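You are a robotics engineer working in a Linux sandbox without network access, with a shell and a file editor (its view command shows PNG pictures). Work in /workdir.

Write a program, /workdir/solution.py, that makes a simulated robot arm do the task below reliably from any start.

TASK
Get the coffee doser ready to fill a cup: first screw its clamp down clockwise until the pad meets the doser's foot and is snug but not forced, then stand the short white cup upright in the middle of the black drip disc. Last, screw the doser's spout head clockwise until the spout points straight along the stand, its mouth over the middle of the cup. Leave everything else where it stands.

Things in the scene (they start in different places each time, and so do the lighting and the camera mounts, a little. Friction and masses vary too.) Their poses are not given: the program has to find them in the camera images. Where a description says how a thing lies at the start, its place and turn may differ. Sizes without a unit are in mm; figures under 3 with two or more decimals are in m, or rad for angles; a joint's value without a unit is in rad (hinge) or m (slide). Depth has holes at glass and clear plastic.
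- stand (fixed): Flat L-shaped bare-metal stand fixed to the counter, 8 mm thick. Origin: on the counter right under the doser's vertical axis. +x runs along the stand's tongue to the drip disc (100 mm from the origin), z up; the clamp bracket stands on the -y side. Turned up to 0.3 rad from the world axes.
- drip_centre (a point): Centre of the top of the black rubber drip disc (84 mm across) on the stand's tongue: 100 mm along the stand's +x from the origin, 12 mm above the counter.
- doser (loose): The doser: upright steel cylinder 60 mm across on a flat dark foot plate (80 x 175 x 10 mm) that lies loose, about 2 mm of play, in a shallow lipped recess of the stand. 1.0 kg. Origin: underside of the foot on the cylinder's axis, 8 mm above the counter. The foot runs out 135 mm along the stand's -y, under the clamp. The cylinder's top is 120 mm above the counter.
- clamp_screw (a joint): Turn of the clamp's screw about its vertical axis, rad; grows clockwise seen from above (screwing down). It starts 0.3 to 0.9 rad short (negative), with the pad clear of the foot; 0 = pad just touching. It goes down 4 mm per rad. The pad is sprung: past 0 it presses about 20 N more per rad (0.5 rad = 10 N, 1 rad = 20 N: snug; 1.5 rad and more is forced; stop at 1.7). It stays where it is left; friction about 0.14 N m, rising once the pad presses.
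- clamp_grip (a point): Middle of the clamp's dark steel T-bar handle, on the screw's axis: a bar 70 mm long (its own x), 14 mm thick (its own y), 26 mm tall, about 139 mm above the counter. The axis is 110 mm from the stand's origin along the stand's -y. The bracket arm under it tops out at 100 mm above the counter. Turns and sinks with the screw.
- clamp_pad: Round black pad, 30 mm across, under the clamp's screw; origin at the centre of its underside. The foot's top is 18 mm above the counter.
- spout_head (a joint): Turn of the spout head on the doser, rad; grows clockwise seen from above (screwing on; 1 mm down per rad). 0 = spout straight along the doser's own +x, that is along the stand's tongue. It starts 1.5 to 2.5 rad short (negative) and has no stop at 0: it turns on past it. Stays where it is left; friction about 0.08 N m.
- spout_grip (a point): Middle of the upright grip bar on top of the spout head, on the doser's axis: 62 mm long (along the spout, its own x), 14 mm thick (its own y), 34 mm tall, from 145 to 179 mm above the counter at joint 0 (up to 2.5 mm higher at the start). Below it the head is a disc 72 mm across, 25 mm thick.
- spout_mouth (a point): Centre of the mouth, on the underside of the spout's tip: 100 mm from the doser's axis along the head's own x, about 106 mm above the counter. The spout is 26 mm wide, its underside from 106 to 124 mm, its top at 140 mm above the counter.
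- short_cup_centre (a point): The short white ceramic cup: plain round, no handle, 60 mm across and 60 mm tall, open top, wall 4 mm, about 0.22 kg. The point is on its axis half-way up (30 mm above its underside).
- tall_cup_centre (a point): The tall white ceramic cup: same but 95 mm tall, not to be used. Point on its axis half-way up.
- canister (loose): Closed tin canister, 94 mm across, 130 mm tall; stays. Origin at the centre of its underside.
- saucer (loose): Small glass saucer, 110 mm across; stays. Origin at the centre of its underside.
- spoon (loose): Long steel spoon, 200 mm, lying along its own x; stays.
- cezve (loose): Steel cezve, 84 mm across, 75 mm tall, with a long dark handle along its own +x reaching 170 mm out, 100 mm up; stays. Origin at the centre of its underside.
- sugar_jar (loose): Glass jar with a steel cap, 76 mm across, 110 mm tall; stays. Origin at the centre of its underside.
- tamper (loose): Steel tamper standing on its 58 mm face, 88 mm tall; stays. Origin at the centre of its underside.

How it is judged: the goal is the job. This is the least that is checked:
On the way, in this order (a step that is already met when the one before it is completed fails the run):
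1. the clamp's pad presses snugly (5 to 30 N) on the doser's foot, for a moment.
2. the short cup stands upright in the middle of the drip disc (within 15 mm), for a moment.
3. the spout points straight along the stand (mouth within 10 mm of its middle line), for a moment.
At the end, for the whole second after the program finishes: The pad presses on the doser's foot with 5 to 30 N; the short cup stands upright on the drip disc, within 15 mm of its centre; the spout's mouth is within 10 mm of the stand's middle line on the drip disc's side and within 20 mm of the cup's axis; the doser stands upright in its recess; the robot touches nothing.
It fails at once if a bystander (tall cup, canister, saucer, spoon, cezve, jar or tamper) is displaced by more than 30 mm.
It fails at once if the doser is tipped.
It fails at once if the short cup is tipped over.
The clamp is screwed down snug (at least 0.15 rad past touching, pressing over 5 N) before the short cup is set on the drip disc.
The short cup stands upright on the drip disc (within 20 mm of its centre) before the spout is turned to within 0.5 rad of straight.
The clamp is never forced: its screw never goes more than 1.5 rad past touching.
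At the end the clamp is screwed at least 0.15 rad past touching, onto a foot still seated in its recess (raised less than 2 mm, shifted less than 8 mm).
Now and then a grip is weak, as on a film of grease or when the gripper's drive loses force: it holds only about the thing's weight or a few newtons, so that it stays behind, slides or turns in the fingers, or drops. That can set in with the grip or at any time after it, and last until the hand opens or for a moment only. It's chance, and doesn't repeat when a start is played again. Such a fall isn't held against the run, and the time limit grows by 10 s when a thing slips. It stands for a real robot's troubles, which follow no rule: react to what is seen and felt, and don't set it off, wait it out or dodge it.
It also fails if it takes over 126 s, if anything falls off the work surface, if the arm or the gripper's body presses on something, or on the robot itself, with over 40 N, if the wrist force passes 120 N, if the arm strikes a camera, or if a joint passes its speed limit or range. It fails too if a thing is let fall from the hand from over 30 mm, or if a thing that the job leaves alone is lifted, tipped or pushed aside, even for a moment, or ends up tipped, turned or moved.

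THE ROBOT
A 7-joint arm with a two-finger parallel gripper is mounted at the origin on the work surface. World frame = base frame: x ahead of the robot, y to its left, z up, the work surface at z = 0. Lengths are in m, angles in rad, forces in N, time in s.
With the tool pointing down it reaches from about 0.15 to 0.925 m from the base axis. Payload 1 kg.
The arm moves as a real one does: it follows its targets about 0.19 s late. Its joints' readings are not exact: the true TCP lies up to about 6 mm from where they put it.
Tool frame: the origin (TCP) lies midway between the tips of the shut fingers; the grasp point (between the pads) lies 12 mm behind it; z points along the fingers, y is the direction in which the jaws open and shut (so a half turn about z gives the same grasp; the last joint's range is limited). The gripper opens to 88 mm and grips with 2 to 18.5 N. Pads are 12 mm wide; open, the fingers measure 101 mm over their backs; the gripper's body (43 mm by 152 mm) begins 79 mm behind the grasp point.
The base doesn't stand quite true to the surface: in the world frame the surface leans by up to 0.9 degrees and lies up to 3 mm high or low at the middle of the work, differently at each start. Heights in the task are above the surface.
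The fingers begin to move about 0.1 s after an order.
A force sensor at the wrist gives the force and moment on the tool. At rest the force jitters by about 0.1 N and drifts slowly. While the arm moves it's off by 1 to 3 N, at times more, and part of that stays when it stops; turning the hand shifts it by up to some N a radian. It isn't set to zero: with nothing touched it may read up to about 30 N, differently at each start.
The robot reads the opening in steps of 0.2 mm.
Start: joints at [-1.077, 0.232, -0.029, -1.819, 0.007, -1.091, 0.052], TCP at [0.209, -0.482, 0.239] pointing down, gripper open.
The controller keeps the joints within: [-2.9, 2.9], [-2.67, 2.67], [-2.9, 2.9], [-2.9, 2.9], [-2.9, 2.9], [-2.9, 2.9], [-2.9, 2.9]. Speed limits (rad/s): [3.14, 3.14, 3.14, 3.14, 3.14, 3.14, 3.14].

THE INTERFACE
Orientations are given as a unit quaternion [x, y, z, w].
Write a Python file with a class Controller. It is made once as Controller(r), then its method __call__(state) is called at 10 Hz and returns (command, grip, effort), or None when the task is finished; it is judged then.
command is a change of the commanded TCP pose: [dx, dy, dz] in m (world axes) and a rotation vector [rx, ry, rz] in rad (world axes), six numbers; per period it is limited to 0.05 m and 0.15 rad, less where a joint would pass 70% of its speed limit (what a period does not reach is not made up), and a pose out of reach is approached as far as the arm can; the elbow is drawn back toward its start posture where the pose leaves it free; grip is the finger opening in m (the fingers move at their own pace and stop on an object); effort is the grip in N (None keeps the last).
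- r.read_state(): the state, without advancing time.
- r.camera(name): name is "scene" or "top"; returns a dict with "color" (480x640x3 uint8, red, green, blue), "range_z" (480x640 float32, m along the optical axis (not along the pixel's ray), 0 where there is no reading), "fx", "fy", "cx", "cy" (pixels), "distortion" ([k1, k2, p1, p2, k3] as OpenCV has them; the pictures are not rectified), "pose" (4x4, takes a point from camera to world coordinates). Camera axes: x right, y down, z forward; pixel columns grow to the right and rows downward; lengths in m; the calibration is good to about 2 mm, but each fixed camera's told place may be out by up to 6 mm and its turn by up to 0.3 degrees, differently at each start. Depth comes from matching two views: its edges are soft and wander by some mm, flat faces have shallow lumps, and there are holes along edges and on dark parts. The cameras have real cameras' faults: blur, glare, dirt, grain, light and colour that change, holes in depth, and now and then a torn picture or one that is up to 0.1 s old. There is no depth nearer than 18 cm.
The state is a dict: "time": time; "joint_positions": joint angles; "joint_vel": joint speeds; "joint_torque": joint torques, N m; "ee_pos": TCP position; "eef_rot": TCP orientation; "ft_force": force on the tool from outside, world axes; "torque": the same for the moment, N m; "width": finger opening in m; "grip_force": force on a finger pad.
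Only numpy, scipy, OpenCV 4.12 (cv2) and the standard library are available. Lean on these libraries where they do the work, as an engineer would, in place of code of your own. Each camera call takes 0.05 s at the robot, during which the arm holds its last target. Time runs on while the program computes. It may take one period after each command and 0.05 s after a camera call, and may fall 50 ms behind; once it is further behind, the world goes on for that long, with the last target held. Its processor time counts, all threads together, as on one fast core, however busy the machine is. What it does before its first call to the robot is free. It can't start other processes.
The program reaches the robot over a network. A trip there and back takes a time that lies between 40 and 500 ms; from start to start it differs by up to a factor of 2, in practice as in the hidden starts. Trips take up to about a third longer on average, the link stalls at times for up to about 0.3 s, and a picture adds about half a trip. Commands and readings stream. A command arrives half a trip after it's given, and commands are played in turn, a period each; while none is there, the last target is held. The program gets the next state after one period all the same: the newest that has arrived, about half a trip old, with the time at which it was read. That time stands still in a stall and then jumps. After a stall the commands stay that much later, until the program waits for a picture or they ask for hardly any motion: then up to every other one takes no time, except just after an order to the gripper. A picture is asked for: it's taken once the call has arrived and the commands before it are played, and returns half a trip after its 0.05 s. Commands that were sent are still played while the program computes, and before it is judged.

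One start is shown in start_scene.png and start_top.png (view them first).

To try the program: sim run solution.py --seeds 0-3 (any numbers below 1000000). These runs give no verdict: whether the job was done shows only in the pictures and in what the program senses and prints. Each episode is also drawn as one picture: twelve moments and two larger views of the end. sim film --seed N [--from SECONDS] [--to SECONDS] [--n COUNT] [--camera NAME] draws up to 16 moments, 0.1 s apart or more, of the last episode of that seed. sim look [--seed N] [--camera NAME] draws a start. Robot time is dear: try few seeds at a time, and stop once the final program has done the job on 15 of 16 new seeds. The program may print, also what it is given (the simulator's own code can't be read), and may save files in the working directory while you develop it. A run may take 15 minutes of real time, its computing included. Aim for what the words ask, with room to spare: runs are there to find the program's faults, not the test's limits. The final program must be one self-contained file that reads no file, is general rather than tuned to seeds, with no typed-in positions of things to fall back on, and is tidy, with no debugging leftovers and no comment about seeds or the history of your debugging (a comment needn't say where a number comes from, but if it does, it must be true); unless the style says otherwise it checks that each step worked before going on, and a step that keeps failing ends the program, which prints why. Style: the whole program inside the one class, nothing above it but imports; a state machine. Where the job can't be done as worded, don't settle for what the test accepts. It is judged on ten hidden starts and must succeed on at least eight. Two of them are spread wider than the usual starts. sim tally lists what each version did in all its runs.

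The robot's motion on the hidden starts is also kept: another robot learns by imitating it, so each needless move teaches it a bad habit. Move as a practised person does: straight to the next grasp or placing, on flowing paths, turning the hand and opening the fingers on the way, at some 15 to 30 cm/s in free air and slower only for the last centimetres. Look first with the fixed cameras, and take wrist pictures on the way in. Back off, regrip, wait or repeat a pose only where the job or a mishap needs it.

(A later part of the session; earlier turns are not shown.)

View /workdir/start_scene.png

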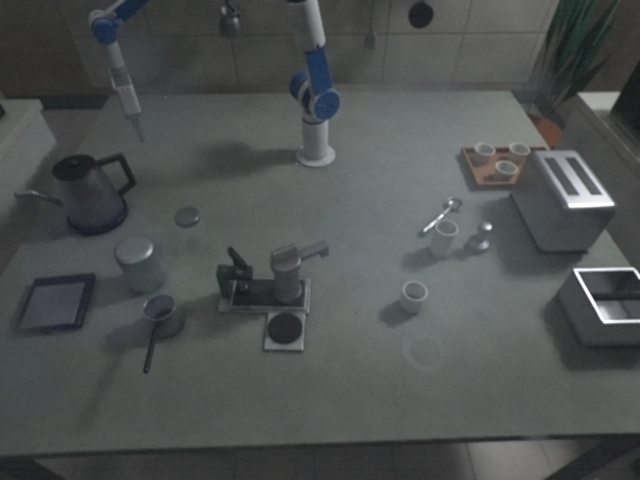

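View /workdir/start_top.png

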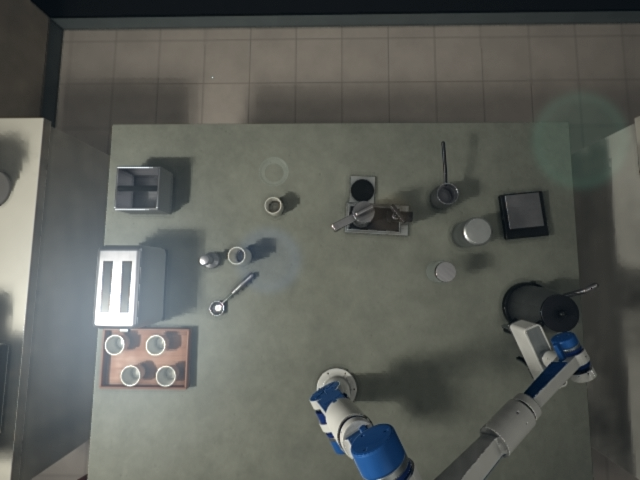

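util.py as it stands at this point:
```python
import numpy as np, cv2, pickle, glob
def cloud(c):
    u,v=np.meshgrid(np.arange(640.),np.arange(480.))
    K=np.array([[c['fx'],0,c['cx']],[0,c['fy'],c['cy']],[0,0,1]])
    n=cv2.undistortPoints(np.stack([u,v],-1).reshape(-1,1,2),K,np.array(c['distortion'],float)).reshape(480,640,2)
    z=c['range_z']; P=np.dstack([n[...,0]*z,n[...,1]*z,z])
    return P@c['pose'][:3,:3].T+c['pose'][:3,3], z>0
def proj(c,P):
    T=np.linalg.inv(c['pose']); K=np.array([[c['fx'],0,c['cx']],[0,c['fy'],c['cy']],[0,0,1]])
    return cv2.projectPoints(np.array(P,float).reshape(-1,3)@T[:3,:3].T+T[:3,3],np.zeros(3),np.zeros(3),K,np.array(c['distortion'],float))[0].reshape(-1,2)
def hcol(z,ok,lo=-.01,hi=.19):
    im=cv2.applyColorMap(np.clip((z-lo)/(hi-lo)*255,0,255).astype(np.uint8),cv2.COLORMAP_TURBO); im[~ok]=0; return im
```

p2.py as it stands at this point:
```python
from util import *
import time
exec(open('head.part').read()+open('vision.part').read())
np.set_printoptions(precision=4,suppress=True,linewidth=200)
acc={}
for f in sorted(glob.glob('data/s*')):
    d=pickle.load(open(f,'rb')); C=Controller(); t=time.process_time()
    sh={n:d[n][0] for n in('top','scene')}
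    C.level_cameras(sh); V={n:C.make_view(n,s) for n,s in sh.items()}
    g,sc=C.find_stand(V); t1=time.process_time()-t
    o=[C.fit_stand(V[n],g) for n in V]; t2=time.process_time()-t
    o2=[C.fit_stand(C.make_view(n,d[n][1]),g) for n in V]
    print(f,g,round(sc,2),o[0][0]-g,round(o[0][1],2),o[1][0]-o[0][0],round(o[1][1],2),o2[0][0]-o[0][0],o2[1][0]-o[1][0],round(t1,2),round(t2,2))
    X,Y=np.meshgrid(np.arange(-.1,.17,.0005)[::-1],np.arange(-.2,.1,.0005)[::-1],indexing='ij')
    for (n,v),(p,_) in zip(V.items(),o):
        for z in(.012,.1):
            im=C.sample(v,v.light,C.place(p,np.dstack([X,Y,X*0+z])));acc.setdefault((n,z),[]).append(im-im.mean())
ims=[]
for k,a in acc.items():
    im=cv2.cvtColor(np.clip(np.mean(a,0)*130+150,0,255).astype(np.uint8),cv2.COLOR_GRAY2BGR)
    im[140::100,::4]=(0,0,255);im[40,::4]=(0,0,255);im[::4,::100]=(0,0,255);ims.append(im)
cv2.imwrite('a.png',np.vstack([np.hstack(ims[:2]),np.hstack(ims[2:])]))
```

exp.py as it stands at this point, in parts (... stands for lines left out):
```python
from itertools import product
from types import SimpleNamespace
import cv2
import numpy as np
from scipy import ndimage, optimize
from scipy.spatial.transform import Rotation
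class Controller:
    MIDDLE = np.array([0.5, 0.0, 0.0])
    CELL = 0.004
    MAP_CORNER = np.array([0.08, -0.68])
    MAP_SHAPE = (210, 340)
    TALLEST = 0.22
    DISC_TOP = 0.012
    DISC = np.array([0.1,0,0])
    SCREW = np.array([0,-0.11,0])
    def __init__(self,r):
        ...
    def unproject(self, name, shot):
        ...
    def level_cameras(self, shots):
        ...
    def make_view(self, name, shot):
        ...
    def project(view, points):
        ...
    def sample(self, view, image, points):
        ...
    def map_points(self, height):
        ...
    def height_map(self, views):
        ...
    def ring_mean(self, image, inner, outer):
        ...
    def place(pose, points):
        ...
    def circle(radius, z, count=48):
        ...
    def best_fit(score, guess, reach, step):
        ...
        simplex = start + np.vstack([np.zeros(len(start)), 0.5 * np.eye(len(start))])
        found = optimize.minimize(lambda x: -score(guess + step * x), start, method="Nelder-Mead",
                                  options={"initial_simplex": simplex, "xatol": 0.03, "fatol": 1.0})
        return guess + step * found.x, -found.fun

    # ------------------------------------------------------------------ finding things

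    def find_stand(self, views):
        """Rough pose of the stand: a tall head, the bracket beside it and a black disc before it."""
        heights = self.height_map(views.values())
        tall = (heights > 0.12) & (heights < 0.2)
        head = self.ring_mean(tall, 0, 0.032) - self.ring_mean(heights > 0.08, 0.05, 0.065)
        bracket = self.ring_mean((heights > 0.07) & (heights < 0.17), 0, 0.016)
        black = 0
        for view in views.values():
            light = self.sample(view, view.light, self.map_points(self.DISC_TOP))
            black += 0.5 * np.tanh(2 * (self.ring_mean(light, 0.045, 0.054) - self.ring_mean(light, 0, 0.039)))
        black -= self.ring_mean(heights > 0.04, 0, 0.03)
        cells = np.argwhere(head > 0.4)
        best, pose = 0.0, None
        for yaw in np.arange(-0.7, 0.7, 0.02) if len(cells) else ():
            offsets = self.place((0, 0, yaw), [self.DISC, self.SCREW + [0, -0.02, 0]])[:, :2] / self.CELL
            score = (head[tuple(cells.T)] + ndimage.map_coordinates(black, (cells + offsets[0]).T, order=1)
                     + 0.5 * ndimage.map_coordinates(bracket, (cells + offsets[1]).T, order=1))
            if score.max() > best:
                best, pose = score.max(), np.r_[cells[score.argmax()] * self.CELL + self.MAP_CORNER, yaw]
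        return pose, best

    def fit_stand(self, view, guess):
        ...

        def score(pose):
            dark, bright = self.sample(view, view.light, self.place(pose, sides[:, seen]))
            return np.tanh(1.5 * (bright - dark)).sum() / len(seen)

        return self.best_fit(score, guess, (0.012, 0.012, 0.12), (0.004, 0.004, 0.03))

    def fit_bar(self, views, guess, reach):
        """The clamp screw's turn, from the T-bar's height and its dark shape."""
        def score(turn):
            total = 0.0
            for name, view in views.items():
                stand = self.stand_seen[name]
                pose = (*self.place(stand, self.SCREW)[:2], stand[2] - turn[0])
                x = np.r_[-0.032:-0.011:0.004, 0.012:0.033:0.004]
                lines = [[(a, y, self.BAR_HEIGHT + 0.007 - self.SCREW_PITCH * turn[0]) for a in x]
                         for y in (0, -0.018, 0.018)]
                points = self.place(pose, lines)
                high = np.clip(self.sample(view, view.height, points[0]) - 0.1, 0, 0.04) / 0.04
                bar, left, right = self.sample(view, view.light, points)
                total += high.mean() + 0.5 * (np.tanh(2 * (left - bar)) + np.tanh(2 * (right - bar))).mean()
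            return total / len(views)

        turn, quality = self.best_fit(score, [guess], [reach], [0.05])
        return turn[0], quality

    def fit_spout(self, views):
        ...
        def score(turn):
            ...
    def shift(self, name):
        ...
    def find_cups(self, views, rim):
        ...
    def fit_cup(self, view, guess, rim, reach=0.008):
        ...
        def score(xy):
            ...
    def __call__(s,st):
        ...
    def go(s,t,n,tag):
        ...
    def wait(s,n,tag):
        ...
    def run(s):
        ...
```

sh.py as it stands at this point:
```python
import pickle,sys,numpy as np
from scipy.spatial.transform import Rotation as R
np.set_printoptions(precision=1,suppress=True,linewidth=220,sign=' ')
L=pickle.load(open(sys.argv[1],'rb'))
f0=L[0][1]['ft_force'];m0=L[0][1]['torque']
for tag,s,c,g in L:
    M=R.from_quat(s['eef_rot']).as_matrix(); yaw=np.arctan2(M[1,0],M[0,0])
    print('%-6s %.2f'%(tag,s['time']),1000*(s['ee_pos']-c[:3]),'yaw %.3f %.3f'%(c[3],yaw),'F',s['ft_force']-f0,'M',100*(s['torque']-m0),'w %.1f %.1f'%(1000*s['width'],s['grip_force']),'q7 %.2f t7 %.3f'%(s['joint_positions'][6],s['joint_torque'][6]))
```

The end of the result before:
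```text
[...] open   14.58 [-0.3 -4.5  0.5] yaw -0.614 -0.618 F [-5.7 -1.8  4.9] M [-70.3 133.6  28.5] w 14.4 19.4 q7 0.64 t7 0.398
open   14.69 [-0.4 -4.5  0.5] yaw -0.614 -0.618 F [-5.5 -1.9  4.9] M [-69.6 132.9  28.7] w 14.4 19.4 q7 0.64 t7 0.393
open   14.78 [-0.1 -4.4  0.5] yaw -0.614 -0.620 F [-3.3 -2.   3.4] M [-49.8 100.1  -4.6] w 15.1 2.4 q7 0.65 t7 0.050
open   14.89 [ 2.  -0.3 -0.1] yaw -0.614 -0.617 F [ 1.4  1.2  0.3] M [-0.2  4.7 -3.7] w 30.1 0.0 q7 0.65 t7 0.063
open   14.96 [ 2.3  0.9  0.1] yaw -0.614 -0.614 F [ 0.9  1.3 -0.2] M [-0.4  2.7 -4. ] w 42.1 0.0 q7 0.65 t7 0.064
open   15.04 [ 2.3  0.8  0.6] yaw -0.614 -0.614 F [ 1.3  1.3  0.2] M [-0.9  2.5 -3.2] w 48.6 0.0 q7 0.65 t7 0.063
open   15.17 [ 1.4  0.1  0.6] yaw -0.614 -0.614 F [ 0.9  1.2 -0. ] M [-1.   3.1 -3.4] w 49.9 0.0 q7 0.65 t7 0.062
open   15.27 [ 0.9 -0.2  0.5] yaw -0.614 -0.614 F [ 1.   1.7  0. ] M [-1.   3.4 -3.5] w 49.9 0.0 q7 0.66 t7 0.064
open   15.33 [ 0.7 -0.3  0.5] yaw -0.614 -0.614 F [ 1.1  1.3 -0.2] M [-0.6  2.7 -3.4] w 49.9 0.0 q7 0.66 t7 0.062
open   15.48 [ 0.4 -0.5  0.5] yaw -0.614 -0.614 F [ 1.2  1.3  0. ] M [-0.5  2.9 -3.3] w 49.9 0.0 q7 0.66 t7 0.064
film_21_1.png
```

```bash
cd /workdir; python3 - <<'E'
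v=open('vision.part').read()
v=v[:v.index('    def fit_bar')]
head='''from collections import deque
from itertools import product
from types import SimpleNamespace

import cv2
import numpy as np
from scipy import interpolate, ndimage, optimize, spatial
from scipy.spatial.transform import Rotation


class Controller:
    """Screws the doser's clamp down, stands the short cup on the drip disc and turns the spout over it.

    A state machine: each state is a generator method that yields once per control period and
    returns the name of the next state.

        survey -> reach_knob -> grip_knob -> turn_knob -> check_clamp
               -> reach_cup -> grip_cup -> carry_cup -> check_cup
               -> reach_knob -> grip_knob -> turn_knob -> check_spout -> done

    The clamp's T-bar and the spout's grip bar are both "knobs". Mishaps lead through regrip_knob,
    refind_cup or stand_back; a step that keeps failing leads to "failed".

    Poses are (x, y, z, yaw) of the downward-pointing hand in the counter's frame: the world frame
    levelled on the counter. Units are m, rad, N and s.
    """

    # The things; points are in the stand's frame.
    DISC = np.array([0.1, 0.0, 0.0])
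    DISC_TOP = 0.012
    SCREW = np.array([0.0, -0.11, 0.0])
    SCREW_PITCH = 0.004
    HEAD_PITCH = 0.001
    BAR_THICKNESS = 0.0142          # either knob, as the shut gripper reads it
    SNUG_TURN = 0.8                 # about 16 N on the pad
    SNUG_TORQUE = 0.17              # more than the screw takes while its pad is free
    CUP_RADIUS = 0.03
    CUP_HEIGHT = 0.06
    TALL_CUP_HEIGHT = 0.095

    # The hand.
    OPEN = 0.088
    KNOB_OPENING = 0.056
    EFFORT = 18.5
    PAD_WIDTH = 0.012
    WRIST_RANGE = 2.7
    CLAMP_GRIP_HEIGHT = 0.132       # fingertips above the counter, with the knob's joint at 0
    SPOUT_GRIP_HEIGHT = 0.156
    CUP_GRIP_HEIGHT = 0.028         # fingertips above the cup's underside

    # Motion.
    PERIOD = 0.1
    SPEED = 0.28
    ACCELERATION = 0.7
    YAW_ARM = 0.21                  # a radian of yaw counts as this much travel
    MARGIN = 0.02                   # room kept to things on the way
    BUMP_FORCE = 14.0
    TOUCH_FORCE = 4.5

    # The map of the counter.
    MIDDLE = np.array([0.5, 0.0, 0.0])
    CELL = 0.004
    MAP_CORNER = np.array([0.08, -0.68])
    MAP_SHAPE = (210, 340)
    TALLEST = 0.22                  # higher readings are of the arm

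    MAX_MISHAPS = 5
    TIME_LIMIT = 120.0

    def __init__(self, r):
        self.robot = r
        self.rays, self.camera_pose = {}, {}
        self.origin, self.lean = np.zeros(3), Rotation.identity()
        self.offset = np.zeros(3)                   # from where the cameras see things to where the arm finds them
        self.stand = self.stand_seen = None         # the stand's pose: overall, and by each camera
        self.cup = self.tall_cup = self.clutter = self.counter_tint = None
        self.clamp = SimpleNamespace(axis=self.SCREW, height=self.CLAMP_GRIP_HEIGHT, pitch=self.SCREW_PITCH,
                                     goal=self.SNUG_TURN, tolerance=0.2, turn=0.0, check="check_clamp")
        self.spout = SimpleNamespace(axis=np.zeros(3), height=self.SPOUT_GRIP_HEIGHT, pitch=self.HEAD_PITCH,
                                     goal=0.0, tolerance=0.035, turn=0.0, check="check_spout")
        self.job, self.knob = "clamp", self.clamp
        self.knob_zero = self.place_yaw = self.free_torque = 0.0
        self.contacts = []                          # hand poses while the clamp's bar was held
        self.mishaps = {"clamp": 0, "cup": 0, "spout": 0}
        self.readings = deque(maxlen=12)
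        self.now = self.sent = self.home = None
        self.hand, self.opening = None, self.OPEN   # what the arm and the fingers are asked for
        self.state, self.activity = "survey", self.survey()

    def __call__(self, state):
        self.now = state
        if self.sent is None:
            self.sent = np.array(state["ee_pos"]), Rotation.from_quat(state["eef_rot"])
        if not self.readings or state["time"] > self.readings[-1]["time"]:
            self.readings.append(state)
        if state["time"] > self.TIME_LIMIT:
            self.state = self.give_up(f"out of time in state {self.state}")
        while self.state not in ("done", "failed"):
            try:
                next(self.activity)
                return self.command(), self.opening, self.EFFORT
            except StopIteration as ended:
                self.state = ended.value
                if self.state not in ("done", "failed"):
                    self.activity = getattr(self, self.state)()
        return None

    def mishap(self, what, remedy):
        """The state to go to after something went wrong: the remedy, unless the step keeps failing."""
        self.mishaps[self.job] += 1
        if self.mishaps[self.job] > self.MAX_MISHAPS:
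            return self.give_up(f"{what}, and the step has failed {self.mishaps[self.job]} times")
        print(f"{self.now['time']:.1f} s: {what}; trying again")
        return remedy

    def give_up(self, why):
        print(f"Stopped at the {self.job}: {why}.")
        return "failed"

    # ------------------------------------------------------------------ states: looking

    def survey(self):
        """Look with both cameras, the arm out of their way."""
        shots = {name: self.robot.camera(name) for name in ("top", "scene")}
        if self.stand is None:
            self.level_cameras(shots)
            self.hand = self.home = self.measured(near_yaw=0.0)
        trouble = self.measure_scene({name: self.make_view(name, shot) for name, shot in shots.items()})
        if trouble:
            yield
            return self.mishap(trouble, "survey")
        return "reach_cup" if self.job == "cup" else "reach_knob"

    def stand_back(self):
        """Let go and clear the cameras' view for a new survey."""
        yield from self.let_go(self.OPEN)
        yield from self.travel(self.route(self.home, leave=0.06, arrive=0.0))
        yield from self.settle()
        return "survey"

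    # ------------------------------------------------------------------ states: clamp and spout

    def reach_knob(self):
        knob = self.knob
        axis = self.place(self.stand, knob.axis)[:2]
        low, high = self.yaw_range(axis)

        def awkwardness(zero):
            first, last = zero - knob.turn, zero - knob.goal
            return (abs(first - self.hand[3]) + 40 * abs(first - np.clip(first, low, high))
                    + 20 * abs(last - np.clip(last, low, high)))

        # The hand's yaw when it holds the knob at joint 0; half turns give the same grasp.
        self.knob_zero = min(self.stand[2] + np.pi * np.arange(-2, 3), key=awkwardness)
        goal = np.r_[axis, knob.height - knob.pitch * knob.turn, np.clip(self.knob_zero - knob.turn, low, high)]
        leave = 0.0 if self.hand[2] > self.TALLEST else 0.035
        path = self.route(goal, leave, arrive=0.03)
        if not (yield from self.travel(path, opening=self.KNOB_OPENING, stop=self.bumped)):
            return self.mishap(f"the hand bumped into something on its way to the {self.job}", "stand_back")
        return "grip_knob"

    def grip_knob(self):
        yield from self.close_fingers()
        if not 0.01 < self.now["width"] < 0.03:
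            return self.mishap(f"the fingers missed the {self.job}'s bar", "stand_back")
        self.knob.turn = self.knob_zero - self.measured()[3]
        if self.now["grip_force"] < 0.4 * self.EFFORT:
            return self.mishap(f"the grip on the {self.job}'s bar is weak", "regrip_knob")
        return "turn_knob"

    def turn_knob(self):
        """Turn the hand with the knob, sinking with its thread and yielding sideways to its axis."""
        knob, start = self.knob, self.hand.copy()
        turn = np.clip(self.knob_zero - knob.goal, *self.yaw_range(start[:2])) - start[3]
        end = start + np.array([0, 0, knob.pitch, 1]) * turn
        for pose in self.timed(np.linspace(start, end, 60), speed=0.21):
            if self.bar_lag() > 0.3:
                break
            self.yield_to_knob(start)
            self.hand[2:] = pose[2:]
            yield
        yield from self.settle(lambda: self.yield_to_knob(start))
        if self.now["width"] < 0.01:
            return self.mishap(f"the {self.job}'s bar left the fingers", "stand_back")
        knob.turn = self.knob_zero - self.measured()[3] + np.sign(turn) * self.bar_lag()
        if abs(knob.turn - knob.goal) > knob.tolerance:
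            if self.bar_lag() < knob.tolerance:
                yield from self.let_go(self.KNOB_OPENING)
                return self.mishap(f"the wrist could not turn the {self.job} all the way", "reach_knob")
            return self.mishap(f"the {self.job}'s bar slipped in the fingers", "regrip_knob")
        return knob.check

    def regrip_knob(self):
        """Open, and line the fingers up with the bar again."""
        yield from self.let_go(np.clip(self.now["width"] + 0.025, self.KNOB_OPENING, self.OPEN))
        goal = np.r_[self.hand[:2], self.knob.height - self.knob.pitch * self.knob.turn, self.knob_zero - self.knob.turn]
        yield from self.travel(np.linspace(self.hand, goal, 30))
        return "grip_knob"

    def check_clamp(self):
        """The screw is at its snug turn; the pad's pressure must also show in the torque it took."""
        torque = max(reading["torque"][2] for reading in self.readings) - self.free_torque
        if torque < self.SNUG_TORQUE:
            if self.clamp.turn > 1.1:
                return self.give_up("the screw is well past touching but its pad does not press")
            self.clamp.goal = self.clamp.turn + 0.15
            return self.mishap("the pad does not press yet", "turn_knob")
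        print(f"Clamp snug: {self.clamp.turn:.2f} rad past touching, {torque:.2f} N m.")
        self.calibrate_on_screw()
        self.job = "cup"
        yield from self.let_go(self.OPEN)
        return "reach_cup"

    def check_spout(self):
        """Let go, lift clear and see that the spout is straight."""
        yield from self.let_go(self.KNOB_OPENING)
        yield from self.travel(np.linspace(self.hand, self.hand + [0, 0, 0.06, 0], 30))
        views = {"scene": self.make_view("scene", self.robot.camera("scene"))}
        turn = self.find_spout(views)
        if turn is None:
            return self.mishap("the spout cannot be seen", "stand_back")
        if abs(turn) > 0.07:
            self.spout.turn = turn
            return self.mishap(f"the spout is {turn:.2f} rad off straight", "reach_knob")
        print(f"Spout straight: {self.spout.turn:.3f} rad by the hand, {turn:.3f} rad by the camera.")
        return "done"

    # ------------------------------------------------------------------ states: cup

    def reach_cup(self):
        pick_yaw, self.place_yaw = self.choose_cup_yaws()
        path = self.route(np.r_[self.cup + [0, 0, self.CUP_GRIP_HEIGHT], pick_yaw], leave=0.03, arrive=0.045)
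        if not (yield from self.travel(path, opening=self.OPEN, stop=self.bumped)):
            return self.mishap("the hand bumped into something on its way to the cup", "refind_cup")
        return "grip_cup"

    def grip_cup(self):
        yield from self.close_fingers()
        if not self.holds_cup():
            return self.mishap("the fingers did not close across the cup", "refind_cup")
        if self.now["grip_force"] < 0.4 * self.EFFORT:
            yield from self.let_go(self.OPEN)
            return self.mishap("the grip on the cup is weak", "grip_cup")
        return "carry_cup"

    def carry_cup(self):
        """Carry the cup to the disc and lower it until the disc takes its weight."""
        goal = np.r_[self.disc_centre() + [0, 0, self.CUP_GRIP_HEIGHT], self.place_yaw]

        def landed():
            return self.measured()[2] < goal[2] + 0.025 and self.upward_push() > self.TOUCH_FORCE

        def ended():
            return landed() or not self.holds_cup() or self.bumped()

        if (yield from self.travel(self.route(goal, leave=0.03, arrive=0.025, carrying=True), stop=ended)):
            while not ended() and self.hand[2] > goal[2] - 0.012:
                self.hand[2] -= 0.001
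                yield
        if not self.holds_cup():
            return self.mishap("the cup slipped from the fingers", "refind_cup")
        if np.linalg.norm(self.hand[:2] - goal[:2]) > 0.005:
            return self.give_up("the cup bumped into something on its way to the disc")
        return "check_cup"

    def check_cup(self):
        """Let go, and see that the cup stands in the middle of the disc."""
        yield from self.let_go(self.OPEN)
        view, disc = self.make_view("scene", self.robot.camera("scene")), self.disc_centre()
        seen, quality = self.fit_cup({"scene": view}, disc, self.CUP_HEIGHT, reach=0.024)
        if quality < 0.15:
            return self.mishap("the cup is not seen upright on the disc", "refind_cup")
        self.cup, miss = seen, np.linalg.norm(seen - disc)
        if miss > 0.008:
            return self.mishap(f"the cup stands {1000 * miss:.0f} mm from the disc's middle", "reach_cup")
        print(f"Cup on the disc: {1000 * miss:.1f} mm from its middle.")
        self.job, self.knob = "spout", self.spout
        return "reach_knob"

    def refind_cup(self):
        """Lift the open hand and look where the cup has got to."""
        yield from self.let_go(self.OPEN)
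        above = np.r_[self.hand[:2], max(self.hand[2], 0.15), self.hand[3]]
        yield from self.travel(np.linspace(self.hand, above, 30))
        yield from self.settle()
        cup = self.find_cup({name: self.make_view(name, self.robot.camera(name)) for name in ("top", "scene")})
        if cup is None:
            return "stand_back"
        self.cup = cup
        return "reach_cup"

    # ------------------------------------------------------------------ feeling

    def measured(self, near_yaw=None):
        """The hand's pose as last read."""
        near_yaw = self.hand[3] if near_yaw is None else near_yaw
        x_axis = (self.lean.inv() * Rotation.from_quat(self.now["eef_rot"])).apply([1, 0, 0])
        yaw = near_yaw + np.angle(complex(*x_axis[:2]) * np.exp(-1j * near_yaw))
        return np.r_[self.lean.inv().apply(self.now["ee_pos"] - self.origin) - self.offset, yaw]

    def force_change(self):
        """The wrist force against its level over the last second; the sensor has no fixed zero."""
        forces = np.array([reading["ft_force"] for reading in self.readings])
        return forces[-2:].mean(axis=0) - np.median(forces[:8], axis=0)

    def upward_push(self):
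        return self.force_change()[2]

    def bumped(self):
        return np.linalg.norm(self.force_change()) > self.BUMP_FORCE

    def holds_cup(self):
        return abs(self.now["width"] - 2 * self.CUP_RADIUS) < 0.007

    def bar_lag(self):
        """How far a knob's bar is askew between the pads, from how far it wedges them apart."""
        lags = np.linspace(0, 1.3, 66)
        return np.interp(self.now["width"], self.BAR_THICKNESS / np.cos(lags) + self.PAD_WIDTH * np.tan(lags), lags)

    def yield_to_knob(self, start):
        """Move the target to where the knob has pulled the hand, so that the arm does not push on it."""
        pose = self.measured()
        self.hand[:2] = np.clip(self.hand[:2] + 0.4 * (pose[:2] - self.hand[:2]), start[:2] - 0.015, start[:2] + 0.015)
        if self.knob is self.clamp and self.now["width"] > 0.01 and self.bar_lag() < 0.05:
            self.contacts.append(pose)

    def calibrate_on_screw(self):
        """The screw's axis lay midway between the pads at every yaw: compare that with where it was seen."""
        if not self.contacts:
            return
        poses = np.array(self.contacts)
        across = np.c_[-np.sin(poses[:, 3]), np.cos(poses[:, 3])]
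        errors = (across * (poses[:, :2] - self.place(self.stand, self.SCREW)[:2])).sum(axis=1)
        shift = np.linalg.solve(across.T @ across + 0.005 * len(poses) * np.eye(2), across.T @ errors)
        self.offset[:2] += shift
        self.hand[:2] -= shift

    # ------------------------------------------------------------------ moving

    def command(self):
        """The step from the pose last sent to the one now asked for."""
        position = self.origin + self.lean.apply(self.hand[:3] + self.offset)
        rotation = self.lean * Rotation.from_euler("xz", [np.pi, self.hand[3]])
        move, turn = position - self.sent[0], (rotation * self.sent[1].inv()).as_rotvec()
        move *= 0.045 / max(0.045, np.linalg.norm(move))
        turn *= 0.145 / max(0.145, np.linalg.norm(turn))
        self.sent = self.sent[0] + move, Rotation.from_rotvec(turn) * self.sent[1]
        return np.r_[move, turn]

    def travel(self, path, opening=None, stop=None):
        """Follow a path, setting the fingers half-way along it; False if stop() cut it short."""
        poses = self.timed(path, self.SPEED)
        for index, pose in enumerate(poses):
            if stop and stop():
                return False
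            if opening and index >= len(poses) // 2:
                self.opening = opening
            self.hand = pose.copy()
            yield
        return True

    def settle(self, meanwhile=None):
        """Wait until the readings show that the arm has played its commands and come to rest."""
        for waited in range(25):
            before = self.readings[max(-2, -len(self.readings))]
            speed = np.abs(self.now["joint_positions"] - before["joint_positions"]).max() / self.PERIOD
            error = np.abs(self.measured() - self.hand)
            if (error < [0.008, 0.008, 0.008, 0.015]).all() or (waited > 12 and speed < 0.08):
                return
            if meanwhile:
                meanwhile()
            yield

    def close_fingers(self):
        """Close, and wait until the fingers have stopped on something."""
        yield
        self.opening, opened = 0.0, False
        self.free_torque = self.now["torque"][2]
        for _ in range(30):
            yield
            opened = opened or self.now["grip_force"] < 0.5
            if self.now["grip_force"] < 0.5 and self.now["width"] > 0.03:
                self.free_torque = self.now["torque"][2]
            steady = len(self.readings) > 2 and abs(self.readings[-2]["width"] - self.now["width"]) < 0.0005
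            if opened and steady and (self.readings[-2]["grip_force"] > 0.5 or self.now["width"] < 0.003):
                return

    def let_go(self, opening):
        """Open the fingers, and give them the time to leave what they hold."""
        if self.opening < opening:
            self.opening = opening
            for _ in range(3):
                yield

    def timed(self, path, speed):
        """One pose per period along a path: gentle starts, slower in bends and over the last centimetres."""
        steps = np.diff(path, axis=0) * [1, 1, 1, self.YAW_ARM]
        lengths = np.linalg.norm(steps, axis=1)
        moving = lengths > 1e-7
        if moving.sum() < 2:
            return path[-1:]
        path, steps, lengths = path[np.r_[True, moving]], steps[moving], lengths[moving]
        along = np.r_[0, np.cumsum(lengths)]
        bend = np.linalg.norm(np.diff(steps[:, :3] / lengths[:, None], axis=0), axis=1) * 2 / (lengths[1:] + lengths[:-1])
        limit = np.minimum(speed, np.r_[0, np.sqrt(self.ACCELERATION / (bend + 1e-6)), 0])
        limit = np.minimum(limit, 0.04 + 3.5 * (along[-1] - along))
        speeds = np.sqrt(limit ** 2 + 2 * self.ACCELERATION * np.abs(along[:, None] - along)).min(axis=1)
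        times = np.r_[0, np.cumsum(2 * lengths / (speeds[1:] + speeds[:-1]))]
        ticks = np.linspace(0, times[-1], int(np.ceil(times[-1] / self.PERIOD)) + 1)[1:]
        return interpolate.make_interp_spline(times, path, k=1)(ticks)

    # ------------------------------------------------------------------ planning

    def disc_centre(self):
        return self.place(self.stand, self.DISC + [0, 0, self.DISC_TOP])

    def yaw_range(self, xy):
        """The hand's yaws that the last joint allows over a place; that joint turns against the yaw."""
        pose = self.measured()
        middle = pose[3] + self.now["joint_positions"][6] + np.arctan2(xy[1], xy[0]) - np.arctan2(pose[1], pose[0])
        return middle - self.WRIST_RANGE, middle + self.WRIST_RANGE

    def doser_columns(self):
        """The tall parts of the doser and its clamp as upright columns (x, y, top)."""
        def slab(x0, x1, y0, y1, top):
            return [(x, y, top) for x in np.linspace(x0, x1, 2 + int((x1 - x0) / 0.01))
                    for y in np.linspace(y0, y1, 2 + int((y1 - y0) / 0.01))]

        x, y, yaw = self.stand
        head = [*self.circle(0.036, 0.148, 20), *slab(-0.031, 0.031, -0.007, 0.007, 0.182),
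                *slab(0.03, 0.115, -0.013, 0.013, 0.143)]
        screw = (*self.place(self.stand, self.SCREW)[:2], yaw - self.clamp.turn)
        return np.vstack([self.place((x, y, yaw - self.spout.turn), head),
                          self.place(screw, slab(-0.035, 0.035, -0.007, 0.007, 0.156)),
                          self.place(self.stand, slab(-0.015, 0.015, -0.165, -0.082, 0.1))])

    def obstacles(self, with_cup):
        cup = self.circle(self.CUP_RADIUS, self.CUP_HEIGHT, 20) + self.cup
        return np.vstack([self.clutter, self.doser_columns(), cup[:len(cup) if with_cup else 0]])

    def clearance(self, poses, columns, opening, carrying=False):
        """For each pose, the least distance from the fingers, the gripper's body and its load to the columns."""
        d = columns[None] - poses[:, None, :3]
        c, s = np.cos(poses[:, 3:]), np.sin(poses[:, 3:])
        x, y, top = np.abs(c * d[..., 0] + s * d[..., 1]), np.abs(c * d[..., 1] - s * d[..., 0]), d[..., 2]

        def gap(*outside):
            return sum(np.maximum(part, 0) ** 2 for part in outside).min(axis=1, initial=1.0)

        gaps = [gap(x - 0.008, np.abs(y - opening / 2 - 0.004) - 0.004, -top),
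                gap(x - 0.015, np.abs(y - opening / 2 - 0.008) - 0.008, 0.05 - top),
                gap(x - 0.022, y - 0.076, 0.091 - top)]
        if carrying:
            gaps.append(gap(np.hypot(x, y) - self.CUP_RADIUS, -self.CUP_GRIP_HEIGHT - top))
        return np.sqrt(np.min(gaps, axis=0))

    def choose_cup_yaws(self):
        """Yaws for picking and placing the cup that leave room about the hand and need little turning."""
        columns = self.obstacles(with_cup=False)

        def cramp(at, yaws):
            poses = np.c_[np.tile(at + [0, 0, self.CUP_GRIP_HEIGHT], (len(yaws), 1)), yaws]
            near = columns[np.hypot(*(columns - at)[:, :2].T) < 0.12]
            low, high = self.yaw_range(at)
            lack = np.maximum(0.03 - self.clearance(poses, near, self.OPEN), 0)
            return 10 * (lack / 0.02) ** 2 + 100 * ((yaws < low) | (yaws > high))

        picks = self.hand[3] + np.arange(-np.pi, np.pi, 0.1)
        places = self.stand[2] + (np.pi * np.arange(-1, 2)[:, None] + np.linspace(-0.3, 0.3, 7)).ravel()
        cost = ((cramp(self.cup, picks) + 0.5 * (picks - self.hand[3]) ** 2)[:, None] + (picks[:, None] - places) ** 2
                + cramp(self.disc_centre(), places) + 0.3 * np.abs(self.stand[2] - self.spout.turn - places))
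        pick, place = np.unravel_index(cost.argmin(), cost.shape)
        return picks[pick], places[place]

    def route(self, goal, leave, arrive, carrying=False):
        """The shortest arch to a goal that keeps clear of things; it leaves and arrives vertically."""
        start, up = self.hand, np.array([0, 0, 1.0, 0])
        span = (goal - start)[:2]
        aside = np.r_[-span[1], span[0], 0, 0] / (np.linalg.norm(span) + 1e-9)
        floor = max(start[2] + leave, goal[2] + arrive) + (0.02 if leave else 0.0)
        arches = []
        for rise, bow, steep in product((0, 0.02, 0.04, 0.07, 0.1, 0.14, 0.18),
                                        (0, 0.06, -0.06, 0.12, -0.12, 0.2, -0.2), (0, 0.4, 0.7)):
            top = floor + rise
            a = start + up * (leave and max(leave, steep * (top - start[2])))
            b = goal + up * (arrive and max(arrive, steep * (top - goal[2])))
            knots = np.array([a, a, (a + b) / 2 + bow * aside, b, b])
            knots[[1, 2, 3], 2] = top if leave else a[2], top, top if arrive else b[2]
            arch = interpolate.BPoly(knots[:, None], [0, 1])(np.linspace(0, 1, 61))
            path = np.vstack([np.linspace(start, a, 12), arch, np.linspace(b, goal, 12)])
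            arches.append((np.linalg.norm(np.diff(path[:, :3], axis=0), axis=1).sum(), path))

        columns = self.obstacles(with_cup=not carrying)
        opening = 2 * self.CUP_RADIUS if carrying else self.OPEN if self.job == "cup" else self.KNOB_OPENING
        best_cost, best = np.inf, None
        for length, path in sorted(arches, key=lambda arch: arch[0]):
            if length >= best_cost:
                break
            poses = path[12:-12:2]
            # Straight above either end the hand is as close to things as the grasp needs it to be.
            away = np.minimum(*(np.linalg.norm((poses - end) * [1, 1, 0, 0.076], axis=1) for end in (start, goal)))
            near = ((columns > poses[:, :3].min(axis=0) - [0.1, 0.1, 0.05])
                    & (columns < poses[:, :3].max(axis=0) + [0.1, 0.1, 1.0])).all(axis=1)
            lack = np.minimum(self.MARGIN, 2 * away) - self.clearance(poses, columns[near], opening, carrying)
            cost = length + 40 * max(lack.max(), 0)
            if cost < best_cost:
                best_cost, best = cost, path
        return best

'''
tail='''    def measure_scene(self, views):
        """Find the things in a pair of views; returns what could not be found, if anything."""
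        if self.stand is None:
            guess = self.find_stand(views)
            if guess is None:
                return "the doser is not seen"
            fits = {name: self.fit_stand(view, guess) for name, view in views.items()}
            poses, qualities = map(np.array, zip(*fits.values()))
            if qualities.min() < 0.15 or (np.ptp(poses, axis=0) > [0.025, 0.025, 0.05]).any():
                return "the cameras do not agree on the stand"
            self.stand, self.stand_seen = poses.mean(axis=0), dict(zip(fits, poses))
        if self.job == "clamp":
            turn = self.find_bar(views)
            if turn is None:
                return "the clamp's bar is not seen"
            self.clamp.turn = turn
        turn = self.find_spout(views)
        if turn is None:
            return "the spout is not seen"
        self.spout.turn = turn
        if self.clutter is None:
            self.counter_tint = np.median(self.tint(views["top"], self.map_points(0.0)[::4, ::4]).reshape(-1, 2), axis=0)
            self.tall_cup = self.find_cup_of_height(views, self.TALL_CUP_HEIGHT)
        if self.job != "spout":
            cup = self.find_cup(views)
            if cup is None:
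                return "the short cup is not seen standing upright"
            self.cup = cup
        if self.clutter is None:
            self.clutter = self.map_clutter(views["top"])
        return None

    def shift(self, name):
        """How far one camera sees things from where both together put them."""
        return np.r_[self.stand_seen[name][:2] - self.stand[:2], 0]

    def points_between(self, views, low, high, axis):
        """Depth points within a band of heights, as complex numbers about an axis in the stand's frame."""
        found = []
        for name, view in views.items():
            stand = self.stand_seen[name]
            p = view.points[(view.height > low) & (view.height < high)] - self.place(stand, axis)
            found.append((p[:, 0] + 1j * p[:, 1]) * np.exp(-1j * stand[2]))
        return np.concatenate(found)

    def find_bar(self, views):
        """The clamp screw's turn from the long axis of its T-bar, which lies along the stand at 0."""
        p = self.points_between(views, 0.12, 0.17, self.SCREW)
        p = p[np.abs(p) < 0.045]
        if len(p) < 30:
            return None
        middle = 0.2    # of the screw's travel; the bar looks the same after half a turn
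        return middle - np.angle((p ** 2).sum() * np.exp(2j * middle)) / 2

    def find_spout(self, views):
        """The spout head's turn: roughly from the spout's height, then from its edges."""
        p = self.points_between(views, 0.115, 0.155, np.zeros(3))
        p = p[(np.abs(p) > 0.055) & (np.abs(p) < 0.12) & (np.abs(p - complex(*self.SCREW[:2])) > 0.055)]
        if len(p) < 20:
            return None
        turns = np.arange(-3.6, 1.0, 0.02)
        rough = turns[np.exp(40 * (np.cos(turns[:, None] + np.angle(p)) - 1)).sum(axis=1).argmax()]
        edges = np.array([[(x, side * (0.013 + gap), 0.14 - self.HEAD_PITCH * rough) for side in (-1, 1)
                           for x in np.arange(0.045, 0.111, 0.005)] for gap in (-0.0025, 0.0025)])

        def score(turn):
            total = 0.0
            for name, view in views.items():
                inner, outer = self.sample(view, view.light, self.place(self.stand_seen[name] - [0, 0, turn[0]], edges))
                total += np.sqrt(np.abs(np.tanh(3 * (inner - outer)).reshape(2, -1).mean(axis=1))).sum()
            return total

        return self.best_fit(score, [rough], [0.06], [0.02])[0][0]

    def tint(self, view, points):
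        """The shares of red and blue in the colour seen at points."""
        colour = np.stack([self.sample(view, view.shot["color"][..., i], points) + 4.0 for i in range(3)], axis=-1)
        return (colour / colour.sum(axis=-1, keepdims=True))[..., ::2]

    def find_cup(self, views):
        """The middle of the short cup's underside, on the counter or on the drip disc."""
        cup = self.find_cup_of_height(views, self.CUP_HEIGHT)
        if cup is not None and np.hypot(*(cup - self.disc_centre())[:2]) < 0.045:
            cup[2] = self.DISC_TOP
            cup = self.fit_cup(self.views_of(views, cup, self.CUP_HEIGHT), cup, self.CUP_HEIGHT, reach=0.014)[0]
        return cup

    def find_cup_of_height(self, views, height):
        """Try the places that show a bright, raised ring at a cup's height; None if none is such a cup."""
        rings, seen = 0, 0
        for name, view in views.items():
            points = self.map_points(height) + self.shift(name)
            light, z = self.sample(view, view.light, points), self.sample(view, view.height, points)
            beside = np.maximum(self.ring_mean(light, 0.016, 0.022), self.ring_mean(light, 0.034, 0.04))
            raised = self.ring_mean((z > 0.4 * height) & (z < height + 0.02), 0.022, 0.031)
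            clear = self.ring_mean(z > height + 0.04, 0, 0.035) < 0.3
            rings += clear * (np.tanh(4 * (self.ring_mean(light, 0.025, 0.031) - beside)) + raised)
            seen += clear
        rings = (rings / np.maximum(seen, 1)).astype(np.float32)
        peaks = np.argwhere((rings == cv2.dilate(rings, np.ones((11, 11)))) & (rings > 0.55))
        best, cup = 0.25, None
        for cell in sorted(peaks, key=lambda cell: -rings[tuple(cell)])[:14]:
            guess = np.r_[cell * self.CELL + self.MAP_CORNER, 0.0]
            usable = self.views_of(views, guess, height)
            if usable and self.could_be_cup(usable, guess, height):
                place, quality = self.fit_cup(usable, guess, height, reach=0.004)
                if quality > best:
                    best, cup = quality, place
        return cup

    def views_of(self, views, place, height):
        """The views in which nothing taller hides a cup's rim."""
        rim = self.circle(self.CUP_RADIUS, height) + place
        return {name: view for name, view in views.items()
                if (self.sample(view, view.height, rim + self.shift(name)) > rim[0, 2] + 0.04).mean() < 0.4}

    def could_be_cup(self, views, place, height):
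        """Whether what stands at a place is about as tall as the cup, and stands on the bare counter."""
        if height == self.CUP_HEIGHT and self.tall_cup is not None and np.linalg.norm(place - self.tall_cup) < 0.045:
            return False
        tops = []
        for name, view in views.items():
            rim = np.vstack([self.circle(radius, height) for radius in (0.02, 0.025, 0.03)])
            tops.append(np.percentile(self.sample(view, view.height, rim + place + self.shift(name)), 85))
        if not height - 0.028 < max(tops) < height + 0.012:
            return False
        if "top" not in views:
            return True
        around = self.tint(views["top"], self.circle(0.055, 0.0) + place)
        return np.median(np.linalg.norm(around - self.counter_tint, axis=1)) < 0.07

    def fit_cup(self, views, guess, height, reach):
        """A cup's place from its white rim, which is brighter than what lies inside and outside it."""
        rings = np.array([self.circle(radius, guess[2] + height) for radius in (0.0225, 0.028, 0.0335)])
        fits = []
        for name, view in views.items():
            def score(xy):
                inner, wall, outer = self.sample(view, view.light, rings + [*xy, 0] + self.shift(name))
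                inward, outward = np.tanh(6 * (wall - inner)), np.tanh(6 * (wall - outer))
                return (inward + outward + 2 * np.minimum(inward, outward)).mean() / 4

            fits.append(self.best_fit(score, guess[:2], (reach, reach), (0.002, 0.002)))
        if not fits:
            return guess, 0.0
        places, qualities = map(np.array, zip(*fits))
        place = np.average(places, axis=0, weights=np.maximum(qualities, 0.01))
        return np.r_[place, guess[2]], qualities.mean() - 10 * np.linalg.norm(places[0] - places[-1])

    def map_clutter(self, view):
        """Everything but the doser and the short cup as upright columns (x, y, top)."""
        heights = cv2.dilate(self.height_map([view]), np.ones((2, 2)), anchor=(0, 0))
        columns = self.map_points(0.0) - self.shift("top") + [self.CELL / 2, self.CELL / 2, 0]
        columns[..., 2] = np.minimum(1.4 * heights, heights + 0.025)    # depth makes thin things look low
        columns = columns[::2, ::2][heights[::2, ::2] > 0.02]
        from_doser = spatial.KDTree(self.doser_columns()[:, :2]).query(columns[:, :2])[0]
        columns = columns[(from_doser > 0.028) & (np.hypot(*(columns - self.cup)[:, :2].T) > 0.048)]
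        if self.tall_cup is None:
            return columns
        columns = columns[np.hypot(*(columns - self.tall_cup)[:, :2].T) > 0.045]
        return np.vstack([columns, self.circle(self.CUP_RADIUS, self.TALL_CUP_HEIGHT, 20) + self.tall_cup])
'''
v=v.replace("best, pose = 0.0, None","best, pose = 1.4, None").replace("return pose, best","return pose")
i=v.index('    def find_stand')
open('solution.py','w').write(head+v[:i]+tail[:tail.index('    def shift')]+v[i:]+tail[tail.index('    def shift'):])
E
cat > off.py <<'E'
from util import *
import time,sys,importlib,solution
from solution import Controller
np.set_printoptions(precision=3,suppress=True,linewidth=200)
class R:
    def __init__(s,d,k): s.d=d;s.k=k
    def camera(s,n): return s.d[n][s.k]
class D(Controller):
    def fit_cup(s,v,g,h,reach):
        r=super().fit_cup(v,g,h,reach); s.q.append((h,r[0][:2],round(float(r[1]),2))); return r
for f in sorted(glob.glob('data/s*')):
    d=pickle.load(open(f,'rb')); C=D(R(d,0));C.q=[]; t=time.process_time(); C(d['st']); t=time.process_time()-t
    print(f[5:9],C.state,'%.2fs'%t,C.stand,'%.2f %.2f'%(C.clamp.turn,C.spout.turn),C.cup,C.tall_cup,len(C.clutter))
    print('      ',[(h,q) for h,p,q in C.q])
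    c=C.cup;C.q=[]; o=C.find_cup({'scene':C.make_view('scene',d['scene'][0])}); print('       scene only',None if o is None else 1000*(o-c),[(q) for h,p,q in C.q])
E
python3 off.py
```

```text
s000 reach_knob 1.29s [ 0.457 -0.052 -0.299] -0.55 -1.60 [0.538 0.195 0.   ] [0.456 0.259 0.   ] 1559
       [(0.095, 0.73), (0.095, 0.0), (0.095, -0.09), (0.095, 0.08), (0.095, -0.08), (0.095, -0.02), (0.095, -0.18), (0.06, 0.68), (0.06, -0.05)]
       scene only [-0.84   0.538  0.   ] [0.77, 0.38, 0.15, -0.02]
s001 reach_knob 0.94s [0.575 0.126 0.286] -0.48 -2.45 [0.551 0.252 0.   ] [0.592 0.352 0.   ] 1516
       [(0.095, 0.66), (0.095, -0.08), (0.095, 0.1), (0.095, -0.01), (0.095, -0.07), (0.095, -0.07), (0.06, 0.63)]
       scene only [0.15  0.733 0.   ] [0.39, 0.17, -0.01, -0.03, -0.04]
s002 reach_knob 1.09s [ 0.612  0.046 -0.248] -0.72 -1.88 [0.578 0.259 0.   ] [0.447 0.311 0.   ] 1459
       [(0.095, 0.72), (0.095, 0.04), (0.095, -0.12), (0.095, -0.01), (0.095, -0.03), (0.095, -0.14), (0.095, 0.05), (0.095, -0.08), (0.06, 0.79)]
       scene only [-0.347 -1.195  0.   ] [0.69, 0.33, 0.07, -0.07, 0.03, 0.1, -0.04]
s003 reach_knob 1.08s [ 0.588 -0.101  0.047] -0.50 -2.38 [0.437 0.347 0.   ] [0.594 0.314 0.   ] 1509
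       [(0.095, 0.76), (0.095, -0.05), (0.095, 0.06), (0.095, -0.03), (0.095, -0.09), (0.095, 0.03), (0.095, -0.1), (0.095, -0.32), (0.06, 0.67)]
       scene only [-279.839  257.963    0.   ] [0.42, 0.18, 0.03, -0.01, -0.07, 0.11]
s004 reach_knob 1.54s [ 0.572  0.069 -0.259] -0.34 -2.01 [0.577 0.276 0.   ] [0.513 0.352 0.   ] 1569
       [(0.095, 0.8), (0.095, -0.02), (0.095, 0.04), (0.095, -0.09), (0.095, -0.08), (0.095, 0.0), (0.095, -0.19), (0.095, -0.05), (0.06, 0.83), (0.06, 0.03)]
       scene only [-1.735  0.343  0.   ] [0.8, 0.34, -0.05, 0.15]
s005 reach_knob 1.12s [ 0.531  0.136 -0.127] -0.84 -1.53 [0.546 0.398 0.   ] [0.488 0.3   0.   ] 1540
       [(0.095, 0.7), (0.095, -0.1), (0.095, -0.03), (0.095, 0.02), (0.095, -0.0), (0.095, -0.16), (0.095, 0.04), (0.095, 0.01), (0.06, 0.71), (0.06, -0.01)]
       scene only [-1.409  1.067  0.   ] [0.58, 0.29, 0.15, -0.03, -0.13, 0.01]
s006 reach_knob 0.96s [ 0.524 -0.051 -0.083] -0.46 -2.38 [0.626 0.267 0.   ] [0.447 0.325 0.   ] 1501
       [(0.095, 0.73), (0.095, 0.08), (0.095, -0.0), (0.095, -0.04), (0.095, -0.08), (0.095, -0.04), (0.06, 0.82)]
       scene only [-0.389  1.221  0.   ] [0.84, 0.17, 0.04, 0.03, 0.13, -0.0, -0.08]
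s007 reach_knob 1.10s [ 0.564 -0.058 -0.176] -0.45 -2.04 [0.412 0.223 0.   ] [0.601 0.295 0.   ] 1514
       [(0.095, 0.81), (0.095, -0.02), (0.095, -0.29), (0.095, 0.02), (0.095, -0.29), (0.095, -0.07), (0.095, 0.06), (0.095, -0.38), (0.095, -0.1), (0.06, 0.29), (0.06, 0.72)]
       scene only [0.408 0.972 0.   ] [0.43, 0.58, 0.04, 0.01]
s008 reach_knob 0.99s [0.51  0.059 0.167] -0.77 -2.02 [0.658 0.25  0.   ] [0.429 0.282 0.   ] 1458
       [(0.095, 0.77), (0.095, 0.04), (0.095, -0.04), (0.095, -0.08), (0.095, -0.09), (0.06, 0.88), (0.06, -0.07)]
       scene only [-0.739  0.406  0.   ] [0.85, 0.37, 0.07, 0.15, -0.03, 0.03, 0.1]
s009 reach_knob 1.44s [0.485 0.028 0.164] -0.84 -2.05 [0.541 0.23  0.   ] [0.636 0.343 0.   ] 1525
       [(0.095, 0.64), (0.095, -0.04), (0.095, 0.02), (0.095, 0.1), (0.095, 0.03), (0.095, -0.19), (0.095, -0.1), (0.095, -0.17), (0.095, -0.1), (0.06, 0.69), (0.06, 0.1)]
       scene only [-0.278  0.633  0.   ] [0.67, 0.31, 0.21, -0.02, 0.03, -0.03]
s010 reach_knob 1.41s [ 0.505  0.016 -0.22 ] -0.66 -1.58 [0.557 0.394 0.   ] [0.549 0.29  0.   ] 1557
       [(0.095, 0.78), (0.095, -0.01), (0.095, 0.0), (0.095, 0.01), (0.095, -0.03), (0.06, 0.78), (0.06, -0.01), (0.06, -0.07)]
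       scene only [-1.765  2.142  0.   ] [0.32, 0.78, 0.04, -0.03, 0.13, -0.08]
s011 reach_knob 1.54s [ 0.544 -0.118 -0.29 ] -0.38 -1.88 [0.541 0.236 0.   ] [0.433 0.302 0.   ] 1536
       [(0.095, 0.69), (0.095, -0.08), (0.095, -0.07), (0.095, -0.09), (0.095, -0.14), (0.095, -0.09), (0.095, 0.07), (0.095, 0.03), (0.095, -0.12), (0.06, 0.7), (0.06, 0.15), (0.06, 0.05)]
       scene only [-0.327  0.017  0.   ] [0.72, 0.21, 0.18, -0.08, 0.01]
s012 reach_knob 1.31s [ 0.61   0.002 -0.196] -0.39 -1.62 [0.499 0.414 0.   ] [0.407 0.284 0.   ] 1574
       [(0.095, 0.55), (0.095, -0.07), (0.095, -0.12), (0.095, 0.09), (0.095, -0.03), (0.095, -0.05), (0.06, 0.59)]
       scene only [-0.281  0.685  0.   ] [0.26, 0.33, -0.01, 0.14, 0.0, -0.02]
s013 reach_knob 1.37s [ 0.505  0.049 -0.147] -0.45 -1.51 [0.524 0.332 0.   ] [0.43  0.374 0.   ] 1580
       [(0.095, 0.72), (0.095, 0.1), (0.095, -0.03), (0.095, 0.08), (0.095, -0.37), (0.095, -0.23), (0.095, -0.01), (0.095, -0.09), (0.06, 0.76), (0.06, 0.11)]
       scene only [-0.659  0.949  0.   ] [0.62, 0.04, 0.03, -0.02, -0.04, -0.15]
s014 reach_knob 0.96s [ 0.495 -0.125  0.209] -0.63 -1.92 [0.667 0.257 0.   ] [0.519 0.33  0.   ] 1458
       [(0.095, 0.7), (0.095, -0.1), (0.095, -0.13), (0.095, -0.04), (0.095, -0.04), (0.06, 0.72)]
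       scene only [-0.841 -2.752  0.   ] [0.68, 0.24, -0.0, 0.04, 0.01, 0.0, 0.11]
s015 reach_knob 0.96s [ 0.472 -0.021 -0.272] -0.66 -1.52 [0.481 0.392 0.   ] [0.506 0.305 0.   ] 1515
       [(0.095, 0.67), (0.095, -0.04), (0.095, 0.04), (0.095, -0.07), (0.095, 0.02), (0.06, 0.67), (0.06, -0.0)]
       scene only [-0.017  3.015  0.   ] [0.51, 0.15, 0.16, 0.02, 0.01, -0.11, -0.08]
s016 reach_knob 0.96s [ 0.541  0.045 -0.095] -0.82 -1.66 [0.651 0.265 0.   ] [0.461 0.34  0.   ] 1477
       [(0.095, 0.62), (0.095, -0.03), (0.095, -0.11), (0.095, -0.01), (0.095, -0.01), (0.095, -0.04), (0.095, -0.16), (0.06, 0.23), (0.06, 0.65)]
       scene only [-0.887  0.148  0.   ] [0.52, 0.17, 0.15, -0.01, 0.0, -0.09]
s017 reach_knob 0.97s [ 0.61  -0.057 -0.08 ] -0.41 -2.50 [0.567 0.306 0.   ] [0.431 0.289 0.   ] 1485
       [(0.095, 0.72), (0.095, 0.06), (0.095, 0.06), (0.095, -0.05), (0.095, -0.12), (0.095, -0.18), (0.095, -0.13), (0.06, 0.78), (0.06, 0.19), (0.06, 0.02)]
       scene only [-0.953  0.595  0.   ] [0.32, 0.74, 0.08, 0.0, 0.04, 0.11, 0.0]
s018 reach_knob 0.96s [ 0.491 -0.012 -0.261] -0.54 -2.38 [0.592 0.342 0.   ] [0.475 0.352 0.   ] 1512
       [(0.095, 0.63), (0.095, -0.09), (0.095, -0.26), (0.095, 0.02), (0.095, 0.02), (0.095, -0.12), (0.095, -0.04), (0.095, -0.07), (0.06, 0.69)]
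       scene only [ 0.69  -0.275  0.   ] [0.66, 0.17, 0.02, 0.14, -0.02, -0.08]
s019 reach_knob 1.03s [ 0.51   0.055 -0.267] -0.61 -1.61 [0.522 0.226 0.   ] [0.493 0.348 0.   ] 1531
       [(0.095, 0.82), (0.095, 0.14), (0.095, -0.01), (0.095, -0.03), (0.095, -0.11), (0.095, -0.13), (0.095, -0.1), (0.095, -0.09), (0.095, -0.09), (0.095, -0.04), (0.06, 0.81)]
       scene only [-0.968  0.881  0.   ] [0.72, 0.35, 0.04, 0.14, -0.01, -0.05, -0.08]
```

```bash
cd /workdir; python3 - <<'E'
s=open('solution.py').read()
s=s.replace('''            return False
        tops = []''','''            return False
        if self.clutter is not None and (np.hypot(*(self.clutter - place)[:, :2].T) < self.CUP_RADIUS).sum() > 12:
            return False
        tops = []''')
open('solution.py','w').write(s)
E
cat > wrap.part <<'E'

Base=Controller
class Rec:
    def __init__(s,r,o): s.r=r;s.o=o
    def camera(s,n):
        c=s.r.camera(n); s.o.shots.append((s.o.state,n,c)); return c
class Controller(Base):
    def __init__(s,r):
        s.log=[];s.shots=[];s.ev=[]
        super().__init__(Rec(r,s))
    def __call__(s,st):
        old=s.state
        out=super().__call__(st)
        s.log.append((s.state,dict(st),np.r_[s.sent[0],s.hand[3]],s.opening))
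        if s.state!=old: s.ev.append('%s@%.1f'%(s.state,st['time']))
        if out is None:
            import pickle,time
            fn='data/run_%d.pkl'%time.time_ns()
            pickle.dump(dict(log=s.log,shots=s.shots,vars={k:getattr(s,k) for k in('stand','stand_seen','camera_pose','origin','lean','offset','cup','tall_cup','clutter','contacts','counter_tint')}),open(fn,'wb'))
            print(' '.join(s.ev)); print('offset',np.round(1000*s.offset,1),'stand',np.round(s.stand,3),fn)
        return out
E
cat > go.sh <<'E'
cat solution.py wrap.part > dev.py
sim run dev.py --seeds $1 > last.log
python3 - <<'P'
import re,os
t=open('last.log').read()
for blk in re.split(r'(?m)^(?=seed \d+:)',t):
    m=re.match(r'seed (\d+):.*?(data/run_\d+.pkl)',blk,re.S)
    if m: os.rename(m[2],'data/r%d.pkl'%int(m[1]))
print(re.sub(r'data/run_\d+.pkl|\(forces smoothed.*?\)','',t))
P
E
sed -i "s/^L=.*/L=pickle.load(open(sys.argv[1],'rb'))['log'];a,b=map(float,sys.argv[2:4])/; s/^for tag,s,c,g in L:/for tag,s,c,g in [l for l in L if a<=l[1]['time']<=b]:/; s/'%-6s %.2f'%(tag,s\['time'\]),/'%-11s %.2f z%.0f'%(tag,s['time'],1000*c[2]),/; s/ t7 %.3f'%(s\['joint_positions'\]\[6\],s\['joint_torque'\]\[6\])/'%s['joint_positions'][6]/" sh.py
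bash go.sh 0-1
```

```text
seed 0: ran (30.57 s, 0.9 s of it while the program computed)
  peaks : {'wrist_N': 26.93, 'joint_speed': 0.3}
  printed:
    Clamp snug: 0.79 rad past touching, 0.33 N m.
    Cup on the disc: 2.1 mm from its middle.
    14.7 s: the hand bumped into something on its way to the spout; trying again
    Spout straight: -0.007 rad by the hand, 0.027 rad by the camera.
    reach_knob@0.0 grip_knob@4.6 turn_knob@5.6 check_clamp@8.0 reach_cup@8.3 grip_cup@10.9 carry_cup@11.8 check_cup@14.4 stand_back@14.7 reach_knob@19.1 grip_knob@23.7 turn_knob@24.7 check_spout@27.4 done@28.4
    offset [-1. -1.  0.] stand [ 0.457 -0.052 -0.299] 
seed 1: ran (33.02 s, 0.62 s of it while the program computed)
  peaks : {'wrist_N': 23.8, 'joint_speed': 0.29}
  printed:
    Clamp snug: 0.76 rad past touching, 0.27 N m.
    Cup on the disc: 1.7 mm from its middle.
    15.0 s: the hand bumped into something on its way to the spout; trying again
    Spout straight: -0.009 rad by the hand, -0.033 rad by the camera.
    reach_knob@0.0 grip_knob@4.8 turn_knob@5.7 check_clamp@7.9 reach_cup@8.3 grip_cup@11.0 carry_cup@11.8 check_cup@14.7 stand_back@15.0 reach_knob@20.1 grip_knob@25.6 turn_knob@26.5 check_spout@30.0 done@31.1
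    offset [-3.9 -2.   0. ] stand [0.575 0.126 0.286] 
seed 0 drawn, picture: /workdir/pics/film_23_0.png
seed 1 drawn, picture: /workdir/pics/film_23_1.png
2 run
```

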